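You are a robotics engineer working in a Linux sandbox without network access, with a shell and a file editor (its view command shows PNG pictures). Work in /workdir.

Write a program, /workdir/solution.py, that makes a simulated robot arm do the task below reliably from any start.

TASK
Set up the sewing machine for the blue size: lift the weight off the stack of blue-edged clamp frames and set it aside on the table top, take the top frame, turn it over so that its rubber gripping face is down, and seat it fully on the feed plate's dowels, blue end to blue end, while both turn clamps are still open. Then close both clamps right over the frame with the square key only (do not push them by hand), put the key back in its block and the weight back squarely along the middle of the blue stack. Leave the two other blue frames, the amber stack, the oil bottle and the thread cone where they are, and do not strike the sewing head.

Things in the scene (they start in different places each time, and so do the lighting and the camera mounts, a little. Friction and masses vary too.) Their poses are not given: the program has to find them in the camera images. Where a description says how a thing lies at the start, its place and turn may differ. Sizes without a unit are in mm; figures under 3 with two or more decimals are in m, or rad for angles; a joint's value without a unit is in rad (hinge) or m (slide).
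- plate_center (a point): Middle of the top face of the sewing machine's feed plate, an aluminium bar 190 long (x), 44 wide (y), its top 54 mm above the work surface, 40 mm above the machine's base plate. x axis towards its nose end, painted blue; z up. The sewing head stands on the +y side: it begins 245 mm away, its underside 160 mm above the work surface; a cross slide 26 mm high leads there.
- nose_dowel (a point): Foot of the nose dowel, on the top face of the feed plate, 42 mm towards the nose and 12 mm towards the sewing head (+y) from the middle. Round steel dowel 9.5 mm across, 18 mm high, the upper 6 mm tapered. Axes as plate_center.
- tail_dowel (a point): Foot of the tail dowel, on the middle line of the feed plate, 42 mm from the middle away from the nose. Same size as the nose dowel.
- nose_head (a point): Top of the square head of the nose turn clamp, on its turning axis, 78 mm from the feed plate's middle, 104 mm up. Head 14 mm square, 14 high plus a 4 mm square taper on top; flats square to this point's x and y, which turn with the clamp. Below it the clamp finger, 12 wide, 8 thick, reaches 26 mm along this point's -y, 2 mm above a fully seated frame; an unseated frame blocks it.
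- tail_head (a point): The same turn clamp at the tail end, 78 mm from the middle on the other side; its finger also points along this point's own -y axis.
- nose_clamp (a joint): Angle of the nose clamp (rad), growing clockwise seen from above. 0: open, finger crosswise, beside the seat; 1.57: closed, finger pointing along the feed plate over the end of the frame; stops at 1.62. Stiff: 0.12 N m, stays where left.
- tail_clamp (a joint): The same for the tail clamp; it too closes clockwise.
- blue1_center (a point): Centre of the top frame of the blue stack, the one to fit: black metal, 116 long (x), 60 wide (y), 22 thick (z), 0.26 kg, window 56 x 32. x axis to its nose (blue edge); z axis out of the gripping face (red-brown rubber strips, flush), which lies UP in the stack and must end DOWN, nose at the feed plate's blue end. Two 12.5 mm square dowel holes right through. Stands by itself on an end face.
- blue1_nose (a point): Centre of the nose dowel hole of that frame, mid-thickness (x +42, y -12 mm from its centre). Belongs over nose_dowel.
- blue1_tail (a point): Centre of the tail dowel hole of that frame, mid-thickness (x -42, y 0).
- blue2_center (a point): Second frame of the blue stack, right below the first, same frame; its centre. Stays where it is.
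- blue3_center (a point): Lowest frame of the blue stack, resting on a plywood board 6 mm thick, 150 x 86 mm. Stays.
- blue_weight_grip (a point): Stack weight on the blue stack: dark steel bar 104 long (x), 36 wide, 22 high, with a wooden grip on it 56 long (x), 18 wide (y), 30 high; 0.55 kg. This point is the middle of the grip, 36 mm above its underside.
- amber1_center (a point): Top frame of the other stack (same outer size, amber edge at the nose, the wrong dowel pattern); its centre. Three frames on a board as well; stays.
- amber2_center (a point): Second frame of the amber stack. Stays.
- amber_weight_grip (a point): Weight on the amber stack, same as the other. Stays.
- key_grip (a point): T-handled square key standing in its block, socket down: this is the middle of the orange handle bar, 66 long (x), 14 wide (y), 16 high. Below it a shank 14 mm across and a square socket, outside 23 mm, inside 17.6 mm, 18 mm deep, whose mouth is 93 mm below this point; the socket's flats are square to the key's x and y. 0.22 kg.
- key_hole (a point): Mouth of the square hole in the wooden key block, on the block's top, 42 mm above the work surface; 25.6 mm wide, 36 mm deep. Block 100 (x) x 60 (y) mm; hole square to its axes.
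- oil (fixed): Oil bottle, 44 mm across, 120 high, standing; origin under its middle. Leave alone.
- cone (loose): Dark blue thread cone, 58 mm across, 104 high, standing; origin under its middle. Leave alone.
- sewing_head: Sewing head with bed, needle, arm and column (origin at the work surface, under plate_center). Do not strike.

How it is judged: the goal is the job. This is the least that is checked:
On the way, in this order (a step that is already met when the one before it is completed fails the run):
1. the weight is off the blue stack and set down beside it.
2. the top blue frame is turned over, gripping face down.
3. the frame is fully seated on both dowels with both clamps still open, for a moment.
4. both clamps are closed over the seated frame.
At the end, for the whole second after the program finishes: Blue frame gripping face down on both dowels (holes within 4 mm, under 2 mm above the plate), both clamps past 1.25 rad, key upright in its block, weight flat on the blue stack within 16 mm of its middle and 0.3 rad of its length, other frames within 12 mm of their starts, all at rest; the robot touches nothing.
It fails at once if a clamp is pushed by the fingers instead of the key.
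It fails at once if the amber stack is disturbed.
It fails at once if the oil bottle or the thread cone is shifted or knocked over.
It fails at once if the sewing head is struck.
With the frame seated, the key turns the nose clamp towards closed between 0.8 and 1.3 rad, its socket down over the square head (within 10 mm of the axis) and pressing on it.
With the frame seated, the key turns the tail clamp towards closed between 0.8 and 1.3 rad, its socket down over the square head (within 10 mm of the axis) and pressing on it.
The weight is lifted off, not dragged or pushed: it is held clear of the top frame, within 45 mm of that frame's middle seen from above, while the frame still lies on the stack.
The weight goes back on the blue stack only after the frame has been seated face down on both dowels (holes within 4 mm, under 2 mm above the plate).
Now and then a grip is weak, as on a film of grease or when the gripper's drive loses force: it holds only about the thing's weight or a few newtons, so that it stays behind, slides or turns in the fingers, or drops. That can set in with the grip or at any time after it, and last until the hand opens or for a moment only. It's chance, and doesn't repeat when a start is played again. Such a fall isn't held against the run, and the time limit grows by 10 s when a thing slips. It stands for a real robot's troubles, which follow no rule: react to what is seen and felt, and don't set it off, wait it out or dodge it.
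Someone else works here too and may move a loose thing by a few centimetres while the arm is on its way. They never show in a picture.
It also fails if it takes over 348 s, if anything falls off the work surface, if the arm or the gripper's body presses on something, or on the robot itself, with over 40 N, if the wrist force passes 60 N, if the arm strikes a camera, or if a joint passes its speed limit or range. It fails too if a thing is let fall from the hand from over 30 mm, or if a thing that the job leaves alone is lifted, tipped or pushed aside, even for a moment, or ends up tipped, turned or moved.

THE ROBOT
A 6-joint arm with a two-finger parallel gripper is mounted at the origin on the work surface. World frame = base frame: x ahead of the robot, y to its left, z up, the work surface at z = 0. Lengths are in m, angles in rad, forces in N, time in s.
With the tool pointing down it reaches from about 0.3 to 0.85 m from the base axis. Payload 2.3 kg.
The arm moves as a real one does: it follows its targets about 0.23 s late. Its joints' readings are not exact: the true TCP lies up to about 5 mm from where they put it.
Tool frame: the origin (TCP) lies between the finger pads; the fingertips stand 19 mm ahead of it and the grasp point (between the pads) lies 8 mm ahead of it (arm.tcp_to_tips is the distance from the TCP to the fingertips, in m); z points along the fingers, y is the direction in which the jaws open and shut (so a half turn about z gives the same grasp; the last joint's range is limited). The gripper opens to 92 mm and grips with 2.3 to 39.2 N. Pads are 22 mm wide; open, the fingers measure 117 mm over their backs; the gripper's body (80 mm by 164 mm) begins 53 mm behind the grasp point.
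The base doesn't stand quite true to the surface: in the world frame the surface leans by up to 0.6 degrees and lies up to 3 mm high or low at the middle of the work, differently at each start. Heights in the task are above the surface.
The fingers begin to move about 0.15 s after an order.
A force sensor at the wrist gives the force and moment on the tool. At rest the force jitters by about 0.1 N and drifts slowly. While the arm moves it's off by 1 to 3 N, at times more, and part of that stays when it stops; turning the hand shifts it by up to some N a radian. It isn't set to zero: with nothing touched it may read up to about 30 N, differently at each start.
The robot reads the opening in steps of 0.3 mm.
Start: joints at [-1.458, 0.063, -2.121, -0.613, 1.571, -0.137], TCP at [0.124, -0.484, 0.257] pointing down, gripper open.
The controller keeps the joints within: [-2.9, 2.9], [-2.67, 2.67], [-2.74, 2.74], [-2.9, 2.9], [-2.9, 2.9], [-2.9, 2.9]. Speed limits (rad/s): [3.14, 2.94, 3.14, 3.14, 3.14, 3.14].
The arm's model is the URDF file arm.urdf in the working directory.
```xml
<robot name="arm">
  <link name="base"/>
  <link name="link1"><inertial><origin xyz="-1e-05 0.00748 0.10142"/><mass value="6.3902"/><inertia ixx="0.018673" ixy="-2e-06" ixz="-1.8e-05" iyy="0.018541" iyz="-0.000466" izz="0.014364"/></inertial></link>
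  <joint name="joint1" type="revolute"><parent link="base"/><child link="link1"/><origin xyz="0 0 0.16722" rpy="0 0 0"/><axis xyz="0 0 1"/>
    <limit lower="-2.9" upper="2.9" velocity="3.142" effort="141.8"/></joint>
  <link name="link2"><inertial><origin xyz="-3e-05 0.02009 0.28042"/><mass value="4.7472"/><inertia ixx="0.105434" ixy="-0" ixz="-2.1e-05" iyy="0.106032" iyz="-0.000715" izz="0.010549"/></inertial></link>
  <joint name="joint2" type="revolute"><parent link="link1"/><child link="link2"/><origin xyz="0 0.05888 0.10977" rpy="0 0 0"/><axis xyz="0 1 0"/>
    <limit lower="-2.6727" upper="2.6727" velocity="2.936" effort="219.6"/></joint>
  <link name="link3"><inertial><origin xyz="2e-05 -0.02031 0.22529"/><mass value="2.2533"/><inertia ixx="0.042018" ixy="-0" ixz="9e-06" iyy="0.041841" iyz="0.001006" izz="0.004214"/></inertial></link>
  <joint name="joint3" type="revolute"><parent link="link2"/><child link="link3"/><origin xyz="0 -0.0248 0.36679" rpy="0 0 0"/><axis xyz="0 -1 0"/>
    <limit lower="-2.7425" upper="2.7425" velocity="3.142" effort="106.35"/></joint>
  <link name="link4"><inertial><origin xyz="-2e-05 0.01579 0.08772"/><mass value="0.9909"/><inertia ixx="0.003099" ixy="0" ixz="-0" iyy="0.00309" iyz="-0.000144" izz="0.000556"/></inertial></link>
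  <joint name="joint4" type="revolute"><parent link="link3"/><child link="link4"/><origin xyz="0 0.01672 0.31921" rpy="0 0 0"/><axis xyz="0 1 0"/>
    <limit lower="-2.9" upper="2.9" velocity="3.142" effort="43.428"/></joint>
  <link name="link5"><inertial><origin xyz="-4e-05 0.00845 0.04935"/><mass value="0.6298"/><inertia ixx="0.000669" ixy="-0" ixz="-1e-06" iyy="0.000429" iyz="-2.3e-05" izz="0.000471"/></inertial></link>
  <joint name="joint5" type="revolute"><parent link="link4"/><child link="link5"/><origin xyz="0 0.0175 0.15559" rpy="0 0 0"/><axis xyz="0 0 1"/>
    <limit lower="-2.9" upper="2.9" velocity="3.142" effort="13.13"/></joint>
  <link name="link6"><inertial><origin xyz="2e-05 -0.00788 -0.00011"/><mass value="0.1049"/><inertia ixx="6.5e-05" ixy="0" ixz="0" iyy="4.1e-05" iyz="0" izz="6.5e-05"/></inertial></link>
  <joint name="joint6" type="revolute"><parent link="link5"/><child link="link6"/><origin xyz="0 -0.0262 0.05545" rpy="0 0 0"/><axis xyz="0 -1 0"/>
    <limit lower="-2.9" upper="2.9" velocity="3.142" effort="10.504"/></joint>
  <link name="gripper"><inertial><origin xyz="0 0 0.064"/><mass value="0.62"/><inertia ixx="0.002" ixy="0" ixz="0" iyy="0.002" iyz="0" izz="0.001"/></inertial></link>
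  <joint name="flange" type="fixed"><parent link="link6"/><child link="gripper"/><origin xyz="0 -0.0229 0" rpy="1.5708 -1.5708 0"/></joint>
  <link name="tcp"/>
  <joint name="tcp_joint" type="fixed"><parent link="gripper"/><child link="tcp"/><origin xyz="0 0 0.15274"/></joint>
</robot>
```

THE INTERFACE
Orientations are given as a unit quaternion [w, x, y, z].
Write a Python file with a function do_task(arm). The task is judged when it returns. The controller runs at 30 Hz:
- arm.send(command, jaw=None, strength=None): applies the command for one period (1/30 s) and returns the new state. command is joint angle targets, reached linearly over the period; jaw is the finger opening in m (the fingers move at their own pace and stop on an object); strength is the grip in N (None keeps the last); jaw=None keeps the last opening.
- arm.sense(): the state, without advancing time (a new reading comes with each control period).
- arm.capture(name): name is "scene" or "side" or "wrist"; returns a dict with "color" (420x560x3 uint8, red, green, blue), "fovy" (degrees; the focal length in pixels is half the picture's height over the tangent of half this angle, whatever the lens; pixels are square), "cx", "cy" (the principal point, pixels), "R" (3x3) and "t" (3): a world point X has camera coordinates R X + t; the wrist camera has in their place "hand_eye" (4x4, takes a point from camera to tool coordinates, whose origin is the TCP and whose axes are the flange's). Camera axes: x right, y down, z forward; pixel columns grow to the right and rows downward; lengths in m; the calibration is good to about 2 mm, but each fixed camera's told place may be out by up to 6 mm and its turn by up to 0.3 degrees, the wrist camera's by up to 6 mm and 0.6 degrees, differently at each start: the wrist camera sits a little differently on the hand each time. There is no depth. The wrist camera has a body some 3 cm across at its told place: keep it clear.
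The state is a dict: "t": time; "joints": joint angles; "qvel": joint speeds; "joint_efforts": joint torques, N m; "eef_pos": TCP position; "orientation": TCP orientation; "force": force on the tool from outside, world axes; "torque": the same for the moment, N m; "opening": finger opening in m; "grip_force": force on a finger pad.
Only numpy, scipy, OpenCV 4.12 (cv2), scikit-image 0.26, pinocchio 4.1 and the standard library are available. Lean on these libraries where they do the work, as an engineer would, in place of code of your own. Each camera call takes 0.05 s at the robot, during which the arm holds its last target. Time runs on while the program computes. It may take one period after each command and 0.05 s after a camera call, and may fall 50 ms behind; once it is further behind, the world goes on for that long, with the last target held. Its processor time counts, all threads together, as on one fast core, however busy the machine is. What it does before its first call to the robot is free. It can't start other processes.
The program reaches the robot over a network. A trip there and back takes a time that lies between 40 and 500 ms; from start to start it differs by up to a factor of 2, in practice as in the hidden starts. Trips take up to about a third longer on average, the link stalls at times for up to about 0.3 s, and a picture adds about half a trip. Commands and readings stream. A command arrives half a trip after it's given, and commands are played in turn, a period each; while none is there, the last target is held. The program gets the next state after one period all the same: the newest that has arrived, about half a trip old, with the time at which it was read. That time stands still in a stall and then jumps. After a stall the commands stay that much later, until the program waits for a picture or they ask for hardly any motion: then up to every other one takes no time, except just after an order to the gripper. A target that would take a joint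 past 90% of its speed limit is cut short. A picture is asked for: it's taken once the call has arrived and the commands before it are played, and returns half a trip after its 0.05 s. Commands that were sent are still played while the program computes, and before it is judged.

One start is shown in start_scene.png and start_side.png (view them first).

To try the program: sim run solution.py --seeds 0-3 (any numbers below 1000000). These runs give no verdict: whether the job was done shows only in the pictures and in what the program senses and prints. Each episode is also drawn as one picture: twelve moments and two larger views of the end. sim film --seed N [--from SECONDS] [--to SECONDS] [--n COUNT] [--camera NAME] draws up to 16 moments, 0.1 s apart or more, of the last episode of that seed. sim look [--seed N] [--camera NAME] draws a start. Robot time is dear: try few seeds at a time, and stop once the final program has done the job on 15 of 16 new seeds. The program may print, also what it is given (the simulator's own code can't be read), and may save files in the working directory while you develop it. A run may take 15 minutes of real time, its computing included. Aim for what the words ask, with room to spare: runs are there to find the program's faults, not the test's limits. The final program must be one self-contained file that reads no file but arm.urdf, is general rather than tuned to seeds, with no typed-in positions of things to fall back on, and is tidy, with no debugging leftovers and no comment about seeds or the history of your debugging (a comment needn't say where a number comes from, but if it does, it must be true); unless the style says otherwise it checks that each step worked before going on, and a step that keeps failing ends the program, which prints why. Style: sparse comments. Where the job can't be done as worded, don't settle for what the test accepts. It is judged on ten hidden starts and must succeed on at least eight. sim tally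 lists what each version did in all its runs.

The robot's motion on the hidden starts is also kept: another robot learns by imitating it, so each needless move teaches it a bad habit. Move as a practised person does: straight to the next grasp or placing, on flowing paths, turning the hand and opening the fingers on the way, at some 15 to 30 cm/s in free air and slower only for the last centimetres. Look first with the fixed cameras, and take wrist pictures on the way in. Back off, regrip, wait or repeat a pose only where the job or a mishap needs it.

View /workdir/start_scene.png

View /workdir/start_side.png

```bash
cd /workdir; ls -la; cat arm.urdf | head -50; sim --help; nproc; which python python3
```

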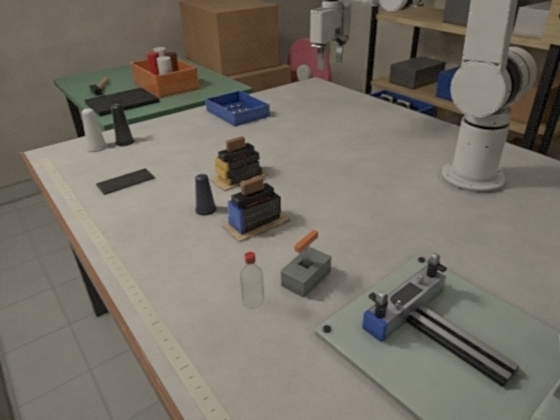

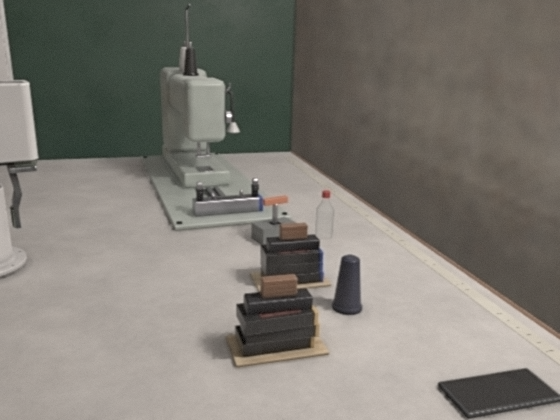

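```text
total 592
drwxr-xr-x  3 agent agent   4096 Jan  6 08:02 .
drwxr-xr-x 23 root  root    4096 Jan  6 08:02 ..
-rw-r--r--  1 agent agent   3055 Jan  1  1970 arm.urdf
drwxr-xr-x  2 agent agent   4096 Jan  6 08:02 pics
-rw-r--r--  1 agent agent 297643 Jan  1  1970 start_scene.png
-rw-r--r--  1 agent agent 286858 Jan  1  1970 start_side.png
<robot name="arm">
  <link name="base"/>
  <link name="link1"><inertial><origin xyz="-1e-05 0.00748 0.10142"/><mass value="6.3902"/><inertia ixx="0.018673" ixy="-2e-06" ixz="-1.8e-05" iyy="0.018541" iyz="-0.000466" izz="0.014364"/></inertial></link>
  <joint name="joint1" type="revolute"><parent link="base"/><child link="link1"/><origin xyz="0 0 0.16722" rpy="0 0 0"/><axis xyz="0 0 1"/>
    <limit lower="-2.9" upper="2.9" velocity="3.142" effort="141.8"/></joint>
  <link name="link2"><inertial><origin xyz="-3e-05 0.02009 0.28042"/><mass value="4.7472"/><inertia ixx="0.105434" ixy="-0" ixz="-2.1e-05" iyy="0.106032" iyz="-0.000715" izz="0.010549"/></inertial></link>
  <joint name="joint2" type="revolute"><parent link="link1"/><child link="link2"/><origin xyz="0 0.05888 0.10977" rpy="0 0 0"/><axis xyz="0 1 0"/>
    <limit lower="-2.6727" upper="2.6727" velocity="2.936" effort="219.6"/></joint>
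  <link name="link3"><inertial><origin xyz="2e-05 -0.02031 0.22529"/><mass value="2.2533"/><inertia ixx="0.042018" ixy="-0" ixz="9e-06" iyy="0.041841" iyz="0.001006" izz="0.004214"/></inertial></link>
  <joint name="joint3" type="revolute"><parent link="link2"/><child link="link3"/><origin xyz="0 -0.0248 0.36679" rpy="0 0 0"/><axis xyz="0 -1 0"/>
    <limit lower="-2.7425" upper="2.7425" velocity="3.142" effort="106.35"/></joint>
  <link name="link4"><inertial><origin xyz="-2e-05 0.01579 0.08772"/><mass value="0.9909"/><inertia ixx="0.003099" ixy="0" ixz="-0" iyy="0.00309" iyz="-0.000144" izz="0.000556"/></inertial></link>
  <joint name="joint4" type="revolute"><parent link="link3"/><child link="link4"/><origin xyz="0 0.01672 0.31921" rpy="0 0 0"/><axis xyz="0 1 0"/>
    <limit lower="-2.9" upper="2.9" velocity="3.142" effort="43.428"/></joint>
  <link name="link5"><inertial><origin xyz="-4e-05 0.00845 0.04935"/><mass value="0.6298"/><inertia ixx="0.000669" ixy="-0" ixz="-1e-06" iyy="0.000429" iyz="-2.3e-05" izz="0.000471"/></inertial></link>
  <joint name="joint5" type="revolute"><parent link="link4"/><child link="link5"/><origin xyz="0 0.0175 0.15559" rpy="0 0 0"/><axis xyz="0 0 1"/>
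    <limit lower="-2.9" upper="2.9" velocity="3.142" effort="13.13"/></joint>
  <link name="link6"><inertial><origin xyz="2e-05 -0.00788 -0.00011"/><mass value="0.1049"/><inertia ixx="6.5e-05" ixy="0" ixz="0" iyy="4.1e-05" iyz="0" izz="6.5e-05"/></inertial></link>
  <joint name="joint6" type="revolute"><parent link="link5"/><child link="link6"/><origin xyz="0 -0.0262 0.05545" rpy="0 0 0"/><axis xyz="0 -1 0"/>
    <limit lower="-2.9" upper="2.9" velocity="3.142" effort="10.504"/></joint>
  <link name="gripper"><inertial><origin xyz="0 0 0.064"/><mass value="0.62"/><inertia ixx="0.002" ixy="0" ixz="0" iyy="0.002" iyz="0" izz="0.001"/></inertial></link>
  <joint name="flange" type="fixed"><parent link="link6"/><child link="gripper"/><origin xyz="0 -0.0229 0" rpy="1.5708 -1.5708 0"/></joint>
  <link name="tcp"/>
  <joint name="tcp_joint" type="fixed"><parent link="gripper"/><child link="tcp"/><origin xyz="0 0 0.15274"/></joint>
</robot>usage: sim [-h] {run,look,film,tally} ...

positional arguments:
  {run,look,film,tally}

options:
  -h, --help            show this help message and exit
4
/bin/python
/bin/python3
```

```bash
cd /workdir; for c in run look film tally; do sim $c --help; done; ls pics; python -V; python -c "import matplotlib; print(1)"; sim look --seed 1; sim look --seed 2 --camera wrist
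```

```text
usage: sim run [-h] [--seeds SEEDS] [--film] program

positional arguments:
  program

options:
  -h, --help     show this help message and exit
  --seeds SEEDS
  --film
usage: sim look [-h] [--seed SEED] [--camera CAMERA]

options:
  -h, --help       show this help message and exit
  --seed SEED
  --camera CAMERA
usage: sim film [-h] [--seed SEED] [--from START] [--to STOP] [--n N]
                [--camera CAMERA]

options:
  -h, --help       show this help message and exit
  --seed SEED
  --from START
  --to STOP
  --n N
  --camera CAMERA
usage: sim tally [-h] [program]

positional arguments:
  program

options:
  -h, --help  show this help message and exit
Python 3.13.15
picture: /workdir/pics/look_1.png
picture: /workdir/pics/look_2.png
Traceback (most recent call last):
  File "<string>", line 1, in <module>
    import matplotlib; print(1)
    ^^^^^^^^^^^^^^^^^
ModuleNotFoundError: No module named 'matplotlib'
```

View /workdir/pics/look_1.png

View /workdir/pics/look_2.png

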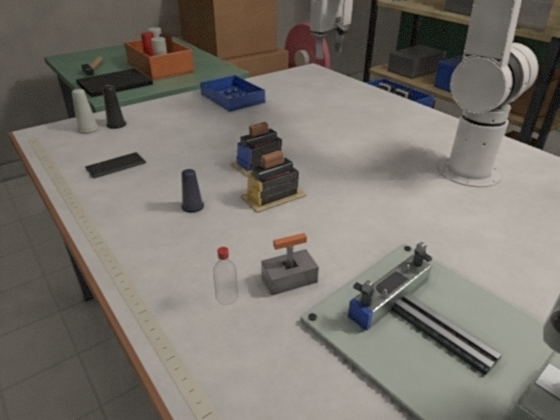

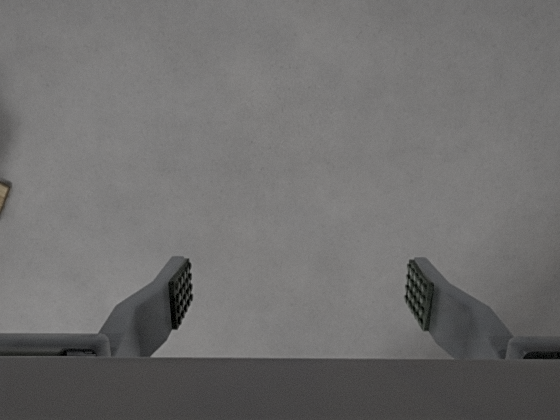

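```bash
cd /workdir; mkdir -p data dev; cat > dev/grab.py <<'E'
import pickle, numpy as np, os, time
def do_task(arm):
    s=arm.sense()
    d={n:arm.capture(n) for n in ("scene","side","wrist")}
    d['state']=s
    k=len(os.listdir('/workdir/data'))
    pickle.dump(d,open(f'/workdir/data/g{k}_{int(time.time()*1000)%100000}.pkl','wb'))
    np.set_printoptions(precision=4,suppress=True)
    print(s, arm.sense()['t'], arm.tcp_to_tips, [a for a in dir(arm) if a[0]!='_'])
    for n in ("scene","side","wrist"):
        print(n,{k:v for k,v in d[n].items() if k!='color'})
        if n!='wrist': print('pos',-np.array(d[n]['R']).T@d[n]['t'])
E
sim run dev/grab.py --seeds 0-7; ls data
```

```text
seed 0: ran (2.9 s)
  peaks (forces smoothed over 0.04 s; joint_speed as a share of its limit): {'wrist_N': 0.02, 'joint_speed': 0.0}
  printed:
    {'t': 0.0, 'joints': array([-1.458 ,  0.0639, -2.1215, -0.6126,  1.5708, -0.137 ]), 'qvel': array([ 0.002 , -0.001 , -0.0039, -0.0018, -0.0033,  0.0001]), 'joint_efforts': array([ -0.0097, -15.3247,  13.792 ,  -3.7379,  -0.0075,   0.0148]), 'eef_pos': array([ 0.1236, -0.484 ,  0.2567]), 'orientation': array([-0.0007,  0.7897, -0.6135, -0.0007]), 'force': array([ 2.6938,  5.1161, -8.5656]), 'torque': array([ 0.1765, -0.0089,  0.0509]), 'grip_force': 0.0, 'opening': 0.091787} 1.45 0.019 ['MotionError', 'capture', 'send', 'sense', 'tcp_to_tips']
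    scene {'fovy': 50.65891763172739, 'cx': 281.69440043787864, 'cy': 207.4790516082296, 'R': array([[-0.8178,  0.5753,  0.0119],
           [ 0.3289,  0.4842, -0.8108],
           [-0.4722, -0.6592, -0.5852]]), 't': array([ 0.5442, -0.0929,  1.2895])}
    pos [1.0845 0.5818 0.6729]
    side {'fovy': 43.69284633051755, 'cx': 270.78953385533606, 'cy': 216.62565020734166, 'R': array([[ 0.965 , -0.2621,  0.0074],
           [-0.0715, -0.29  , -0.9543],
           [ 0.2523,  0.9204, -0.2986]]), 't': array([-0.6311,  0.1044,  1.1023])}
    pos [ 0.3384 -1.1497  0.4335]
    wrist {'fovy': 57.63264405929814, 'cx': 284.40797835052604, 'cy': 205.78599593095026, 'hand_eye': array([[-0.0009, -0.9676, -0.2524,  0.0675],
           [ 1.    , -0.0009, -0.0001, -0.0045],
           [-0.0001, -0.2524,  0.9676, -0.133 ],
           [ 0.    ,  0.    ,  0.    ,  1.    ]])}
seed 1: ran (3.05 s)
  peaks (forces smoothed over 0.04 s; joint_speed as a share of its limit): {'wrist_N': 0.02, 'joint_speed': 0.0}
  printed:
    {'t': 0.0, 'joints': array([-1.458 ,  0.0639, -2.1215, -0.6126,  1.5708, -0.137 ]), 'qvel': array([-0.0008,  0.0007, -0.0026,  0.0001,  0.0041,  0.0031]), 'joint_efforts': array([  0.1675, -15.4846,  13.7711,  -3.7287,   0.0392,   0.0346]), 'eef_pos': array([ 0.1236, -0.484 ,  0.2567]), 'orientation': array([-0.0008,  0.7897, -0.6135, -0.0007]), 'force': array([ 0.7449, -4.9211, -2.2099]), 'torque': array([ 0.0183, -0.0007,  0.0181]), 'grip_force': 0.0, 'opening': 0.091787} 1.5583 0.019 ['MotionError', 'capture', 'send', 'sense', 'tcp_to_tips']
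    scene {'fovy': 50.65891763172739, 'cx': 281.69440043787864, 'cy': 207.4790516082296, 'R': array([[-0.8035,  0.5952,  0.0127],
           [ 0.329 ,  0.4618, -0.8237],
           [-0.4961, -0.6577, -0.5668]]), 't': array([ 0.5339, -0.1063,  1.2668])}
    pos [1.0924 0.5645 0.6238]
    side {'fovy': 43.69284633051755, 'cx': 270.78953385533606, 'cy': 216.62565020734166, 'R': array([[ 0.9618, -0.2717, -0.0341],
           [-0.1183, -0.2998, -0.9466],
           [ 0.247 ,  0.9145, -0.3205]]), 't': array([-0.6209,  0.1304,  1.0968])}
    pos [ 0.3417 -1.1327  0.4538]
    wrist {'fovy': 57.63264405929814, 'cx': 284.40797835052604, 'cy': 205.78599593095026, 'hand_eye': array([[-0.0009, -0.9676, -0.2524,  0.0675],
           [ 1.    , -0.0009, -0.0001, -0.0045],
           [-0.0001, -0.2524,  0.9676, -0.133 ],
           [ 0.    ,  0.    ,  0.    ,  1.    ]])}
seed 2: ran (2.88 s)
  peaks (forces smoothed over 0.04 s; joint_speed as a share of its limit): {'wrist_N': 0.02, 'joint_speed': 0.0}
  printed:
    {'t': 0.0, 'joints': array([-1.458 ,  0.0634, -2.1215, -0.6126,  1.5708, -0.137 ]), 'qvel': array([-0.0014, -0.0016,  0.0017,  0.0007,  0.0021, -0.003 ]), 'joint_efforts': array([ -0.0488, -18.0567,  13.8034,  -3.741 ,  -0.0056,  -0.0268]), 'eef_pos': array([ 0.1236, -0.484 ,  0.2569]), 'orientation': array([-0.0006,  0.7897, -0.6135, -0.0006]), 'force': array([-0.202 , -1.8393, -7.3624]), 'torque': array([ 0.0318, -0.1123,  0.0282]), 'grip_force': 0.0, 'opening': 0.091787} 1.425 0.019 ['MotionError', 'capture', 'send', 'sense', 'tcp_to_tips']
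    scene {'fovy': 50.65891763172739, 'cx': 281.69440043787864, 'cy': 207.4790516082296, 'R': array([[-0.8117,  0.5838, -0.0188],
           [ 0.3474,  0.4567, -0.819 ],
           [-0.4696, -0.6713, -0.5735]]), 't': array([ 0.5644, -0.1129,  1.2888])}
    pos [1.1025 0.5872 0.6573]
    side {'fovy': 43.69284633051755, 'cx': 270.78953385533606, 'cy': 216.62565020734166, 'R': array([[ 0.9612, -0.2755,  0.0123],
           [-0.0797, -0.3204, -0.9439],
           [ 0.264 ,  0.9063, -0.33  ]]), 't': array([-0.6381,  0.1022,  1.0914])}
    pos [ 0.3334 -1.1322  0.4645]
    wrist {'fovy': 57.63264405929814, 'cx': 284.40797835052604, 'cy': 205.78599593095026, 'hand_eye': array([[-0.0009, -0.9676, -0.2524,  0.0675],
           [ 1.    , -0.0009, -0.0001, -0.0045],
           [-0.0001, -0.2524,  0.9676, -0.133 ],
           [ 0.    ,  0.    ,  0.    ,  1.    ]])}
seed 3: ran (2.57 s)
  peaks (forces smoothed over 0.04 s; joint_speed as a share of its limit): {'wrist_N': 0.01, 'joint_speed': 0.0}
  printed:
    {'t': 0.0, 'joints': array([-1.458 ,  0.0639, -2.1215, -0.6126,  1.5708, -0.137 ]), 'qvel': array([-0.0019,  0.002 ,  0.0003,  0.0016, -0.0008, -0.0021]), 'joint_efforts': array([ -0.1694, -15.5431,  13.7531,  -3.694 ,   0.0068,  -0.0055]), 'eef_pos': array([ 0.1236, -0.484 ,  0.2567]), 'orientation': array([-0.0008,  0.7897, -0.6135, -0.0007]), 'force': array([2.4281, 0.024 , 0.2927]), 'torque': array([-0.0074, -0.0303,  0.0241]), 'grip_force': 0.0, 'opening': 0.091787} 1.1417 0.019 ['MotionError', 'capture', 'send', 'sense', 'tcp_to_tips']
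    scene {'fovy': 50.65891763172739, 'cx': 281.69440043787864, 'cy': 207.4790516082296, 'R': array([[-0.8111,  0.5848, -0.0132],
           [ 0.3484,  0.4647, -0.814 ],
           [-0.4699, -0.6648, -0.5807]]), 't': array([ 0.5621, -0.1134,  1.2791])}
    pos [1.0964 0.5744 0.6579]
    side {'fovy': 43.69284633051755, 'cx': 270.78953385533606, 'cy': 216.62565020734166, 'R': array([[ 0.9619, -0.2726,  0.0199],
           [-0.063 , -0.2921, -0.9543],
           [ 0.266 ,  0.9167, -0.2982]]), 't': array([-0.6168,  0.1007,  1.0755])}
    pos [ 0.3136 -1.1246  0.429 ]
    wrist {'fovy': 57.63264405929814, 'cx': 284.40797835052604, 'cy': 205.78599593095026, 'hand_eye': array([[-0.0009, -0.9676, -0.2524,  0.0675],
           [ 1.    , -0.0009, -0.0001, -0.0045],
           [-0.0001, -0.2524,  0.9676, -0.133 ],
           [ 0.    ,  0.    ,  0.    ,  1.    ]])}
seed 4: ran (2.55 s)
  peaks (forces smoothed over 0.04 s; joint_speed as a share of its limit): {'wrist_N': 0.02, 'joint_speed': 0.0}
  printed:
    {'t': 0.0, 'joints': array([-1.458 ,  0.0634, -2.1215, -0.6126,  1.5708, -0.137 ]), 'qvel': array([-0.0006,  0.001 , -0.0007, -0.0019, -0.0018,  0.0007]), 'joint_efforts': array([  0.1265, -18.259 ,  13.7361,  -3.7195,  -0.033 ,  -0.0203]), 'eef_pos': array([ 0.1236, -0.484 ,  0.2569]), 'orientation': array([-0.0006,  0.7897, -0.6135, -0.0006]), 'force': array([-6.0814, -0.5393, -1.8219]), 'torque': array([-0.029 ,  0.1675,  0.0581]), 'grip_force': 0.0, 'opening': 0.091787} 1.1083 0.019 ['MotionError', 'capture', 'send', 'sense', 'tcp_to_tips']
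    scene {'fovy': 50.65891763172739, 'cx': 281.69440043787864, 'cy': 207.4790516082296, 'R': array([[-0.7984,  0.6022, -0.0026],
           [ 0.3363,  0.4423, -0.8314],
           [-0.4995, -0.6647, -0.5556]]), 't': array([ 0.5205, -0.0957,  1.3144])}
    pos [1.1043 0.6025 0.6521]
    side {'fovy': 43.69284633051755, 'cx': 270.78953385533606, 'cy': 216.62565020734166, 'R': array([[ 0.9744, -0.2246, -0.0045],
           [-0.0766, -0.3131, -0.9466],
           [ 0.2112,  0.9228, -0.3223]]), 't': array([-0.6055,  0.1111,  1.1466])}
    pos [ 0.3563 -1.1592  0.472 ]
    wrist {'fovy': 57.63264405929814, 'cx': 284.40797835052604, 'cy': 205.78599593095026, 'hand_eye': array([[-0.0009, -0.9676, -0.2524,  0.0675],
           [ 1.    , -0.0009, -0.0001, -0.0045],
           [-0.0001, -0.2524,  0.9676, -0.133 ],
           [ 0.    ,  0.    ,  0.    ,  1.    ]])}
seed 5: ran (2.5 s)
  peaks (forces smoothed over 0.04 s; joint_speed as a share of its limit): {'wrist_N': 0.02, 'joint_speed': 0.0}
  printed:
    {'t': 0.0, 'joints': array([-1.458 ,  0.0634, -2.1215, -0.6126,  1.5708, -0.137 ]), 'qvel': array([ 0.0012,  0.004 , -0.002 , -0.0032,  0.0012,  0.0003]), 'joint_efforts': array([ -0.0356, -18.1132,  13.7717,  -3.7099,  -0.0474,   0.0172]), 'eef_pos': array([ 0.1236, -0.484 ,  0.2569]), 'orientation': array([-0.0006,  0.7897, -0.6135, -0.0006]), 'force': array([ 1.1452, -6.0083, -1.184 ]), 'torque': array([-0.413 , -0.0415, -0.1961]), 'grip_force': 0.0, 'opening': 0.091787} 1.075 0.019 ['MotionError', 'capture', 'send', 'sense', 'tcp_to_tips']
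    scene {'fovy': 50.65891763172739, 'cx': 281.69440043787864, 'cy': 207.4790516082296, 'R': array([[-0.8316,  0.5548,  0.0255],
           [ 0.3009,  0.4886, -0.8189],
           [-0.4668, -0.6734, -0.5733]]), 't': array([ 0.5754, -0.0676,  1.2682])}
    pos [1.0908 0.5677 0.6571]
    side {'fovy': 43.69284633051755, 'cx': 270.78953385533606, 'cy': 216.62565020734166, 'R': array([[ 0.9606, -0.2766, -0.0274],
           [-0.1059, -0.2733, -0.9561],
           [ 0.2569,  0.9213, -0.2918]]), 't': array([-0.6115,  0.1495,  1.0982])}
    pos [ 0.321  -1.1401  0.4467]
    wrist {'fovy': 57.63264405929814, 'cx': 284.40797835052604, 'cy': 205.78599593095026, 'hand_eye': array([[-0.0009, -0.9676, -0.2524,  0.0675],
           [ 1.    , -0.0009, -0.0001, -0.0045],
           [-0.0001, -0.2524,  0.9676, -0.133 ],
           [ 0.    ,  0.    ,  0.    ,  1.    ]])}
seed 6: ran (2.75 s)
  peaks (forces smoothed over 0.04 s; joint_speed as a share of its limit): {'wrist_N': 0.01, 'joint_speed': 0.0}
  printed:
    {'t': 0.0, 'joints': array([-1.458 ,  0.0639, -2.1215, -0.6126,  1.5708, -0.137 ]), 'qvel': array([-0.0023,  0.0033,  0.0011, -0.0019, -0.0009,  0.001 ]), 'joint_efforts': array([  0.1072, -15.5038,  13.7652,  -3.6867,   0.0363,   0.0167]), 'eef_pos': array([ 0.1236, -0.484 ,  0.2567]), 'orientation': array([-0.0007,  0.7897, -0.6135, -0.0007]), 'force': array([-2.6452,  6.8277,  0.755 ]), 'torque': array([ 0.2138,  0.0975, -0.1805]), 'grip_force': 0.0, 'opening': 0.091787} 1.2917 0.019 ['MotionError', 'capture', 'send', 'sense', 'tcp_to_tips']
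    scene {'fovy': 50.65891763172739, 'cx': 281.69440043787864, 'cy': 207.4790516082296, 'R': array([[-0.8117,  0.584 ,  0.0075],
           [ 0.3329,  0.4732, -0.8156],
           [-0.4799, -0.6595, -0.5785]]), 't': array([ 0.5425, -0.0992,  1.2865])}
    pos [1.0908 0.5786 0.6593]
    side {'fovy': 43.69284633051755, 'cx': 270.78953385533606, 'cy': 216.62565020734166, 'R': array([[ 0.9702, -0.2414,  0.0227],
           [-0.0507, -0.2934, -0.9546],
           [ 0.2371,  0.925 , -0.2969]]), 't': array([-0.6188,  0.1126,  1.1147])}
    pos [ 0.3417 -1.1475  0.4525]
    wrist {'fovy': 57.63264405929814, 'cx': 284.40797835052604, 'cy': 205.78599593095026, 'hand_eye': array([[-0.0009, -0.9676, -0.2524,  0.0675],
           [ 1.    , -0.0009, -0.0001, -0.0045],
           [-0.0001, -0.2524,  0.9676, -0.133 ],
           [ 0.    ,  0.    ,  0.    ,  1.    ]])}
seed 7: ran (3.13 s)
  peaks (forces smoothed over 0.04 s; joint_speed as a share of its limit): {'wrist_N': 0.02, 'joint_speed': 0.0}
  printed:
    {'t': 0.0, 'joints': array([-1.458 ,  0.0639, -2.1208, -0.6126,  1.5708, -0.137 ]), 'qvel': array([-0.0017,  0.0002,  0.0002,  0.0007,  0.0034, -0.0021]), 'joint_efforts': array([ -0.109 , -15.3603,  15.7619,  -3.6568,  -0.0361,  -0.0516]), 'eef_pos': array([ 0.1236, -0.4843,  0.257 ]), 'orientation': array([-0.0005,  0.7897, -0.6135, -0.0005]), 'force': array([ 1.4388, -4.7916,  0.5233]), 'torque': array([-0.1076, -0.0409, -0.0475]), 'grip_force': 0.0, 'opening': 0.091787} 1.6417 0.019 ['MotionError', 'capture', 'send', 'sense', 'tcp_to_tips']
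    scene {'fovy': 50.65891763172739, 'cx': 281.69440043787864, 'cy': 207.4790516082296, 'R': array([[-0.8142,  0.5802, -0.0191],
           [ 0.3423,  0.4533, -0.823 ],
           [-0.4689, -0.6767, -0.5677]]), 't': array([ 0.5612, -0.0998,  1.2467])}
    pos [1.0757 0.5633 0.6364]
    side {'fovy': 43.69284633051755, 'cx': 270.78953385533606, 'cy': 216.62565020734166, 'R': array([[ 0.9644, -0.2632, -0.0257],
           [-0.1065, -0.2975, -0.9487],
           [ 0.2421,  0.9177, -0.315 ]]), 't': array([-0.599 ,  0.1156,  1.1244])}
    pos [ 0.3178 -1.1552  0.4485]
    wrist {'fovy': 57.63264405929814, 'cx': 284.40797835052604, 'cy': 205.78599593095026, 'hand_eye': array([[-0.0009, -0.9676, -0.2524,  0.0675],
           [ 1.    , -0.0009, -0.0001, -0.0045],
           [-0.0001, -0.2524,  0.9676, -0.1329],
           [ 0.    ,  0.    ,  0.    ,  1.    ]])}
8 run
g0_17972.pkl
g1_18648.pkl
g2_18702.pkl
g3_18804.pkl
g4_24652.pkl
g5_25307.pkl
g6_25474.pkl
g7_26400.pkl
```

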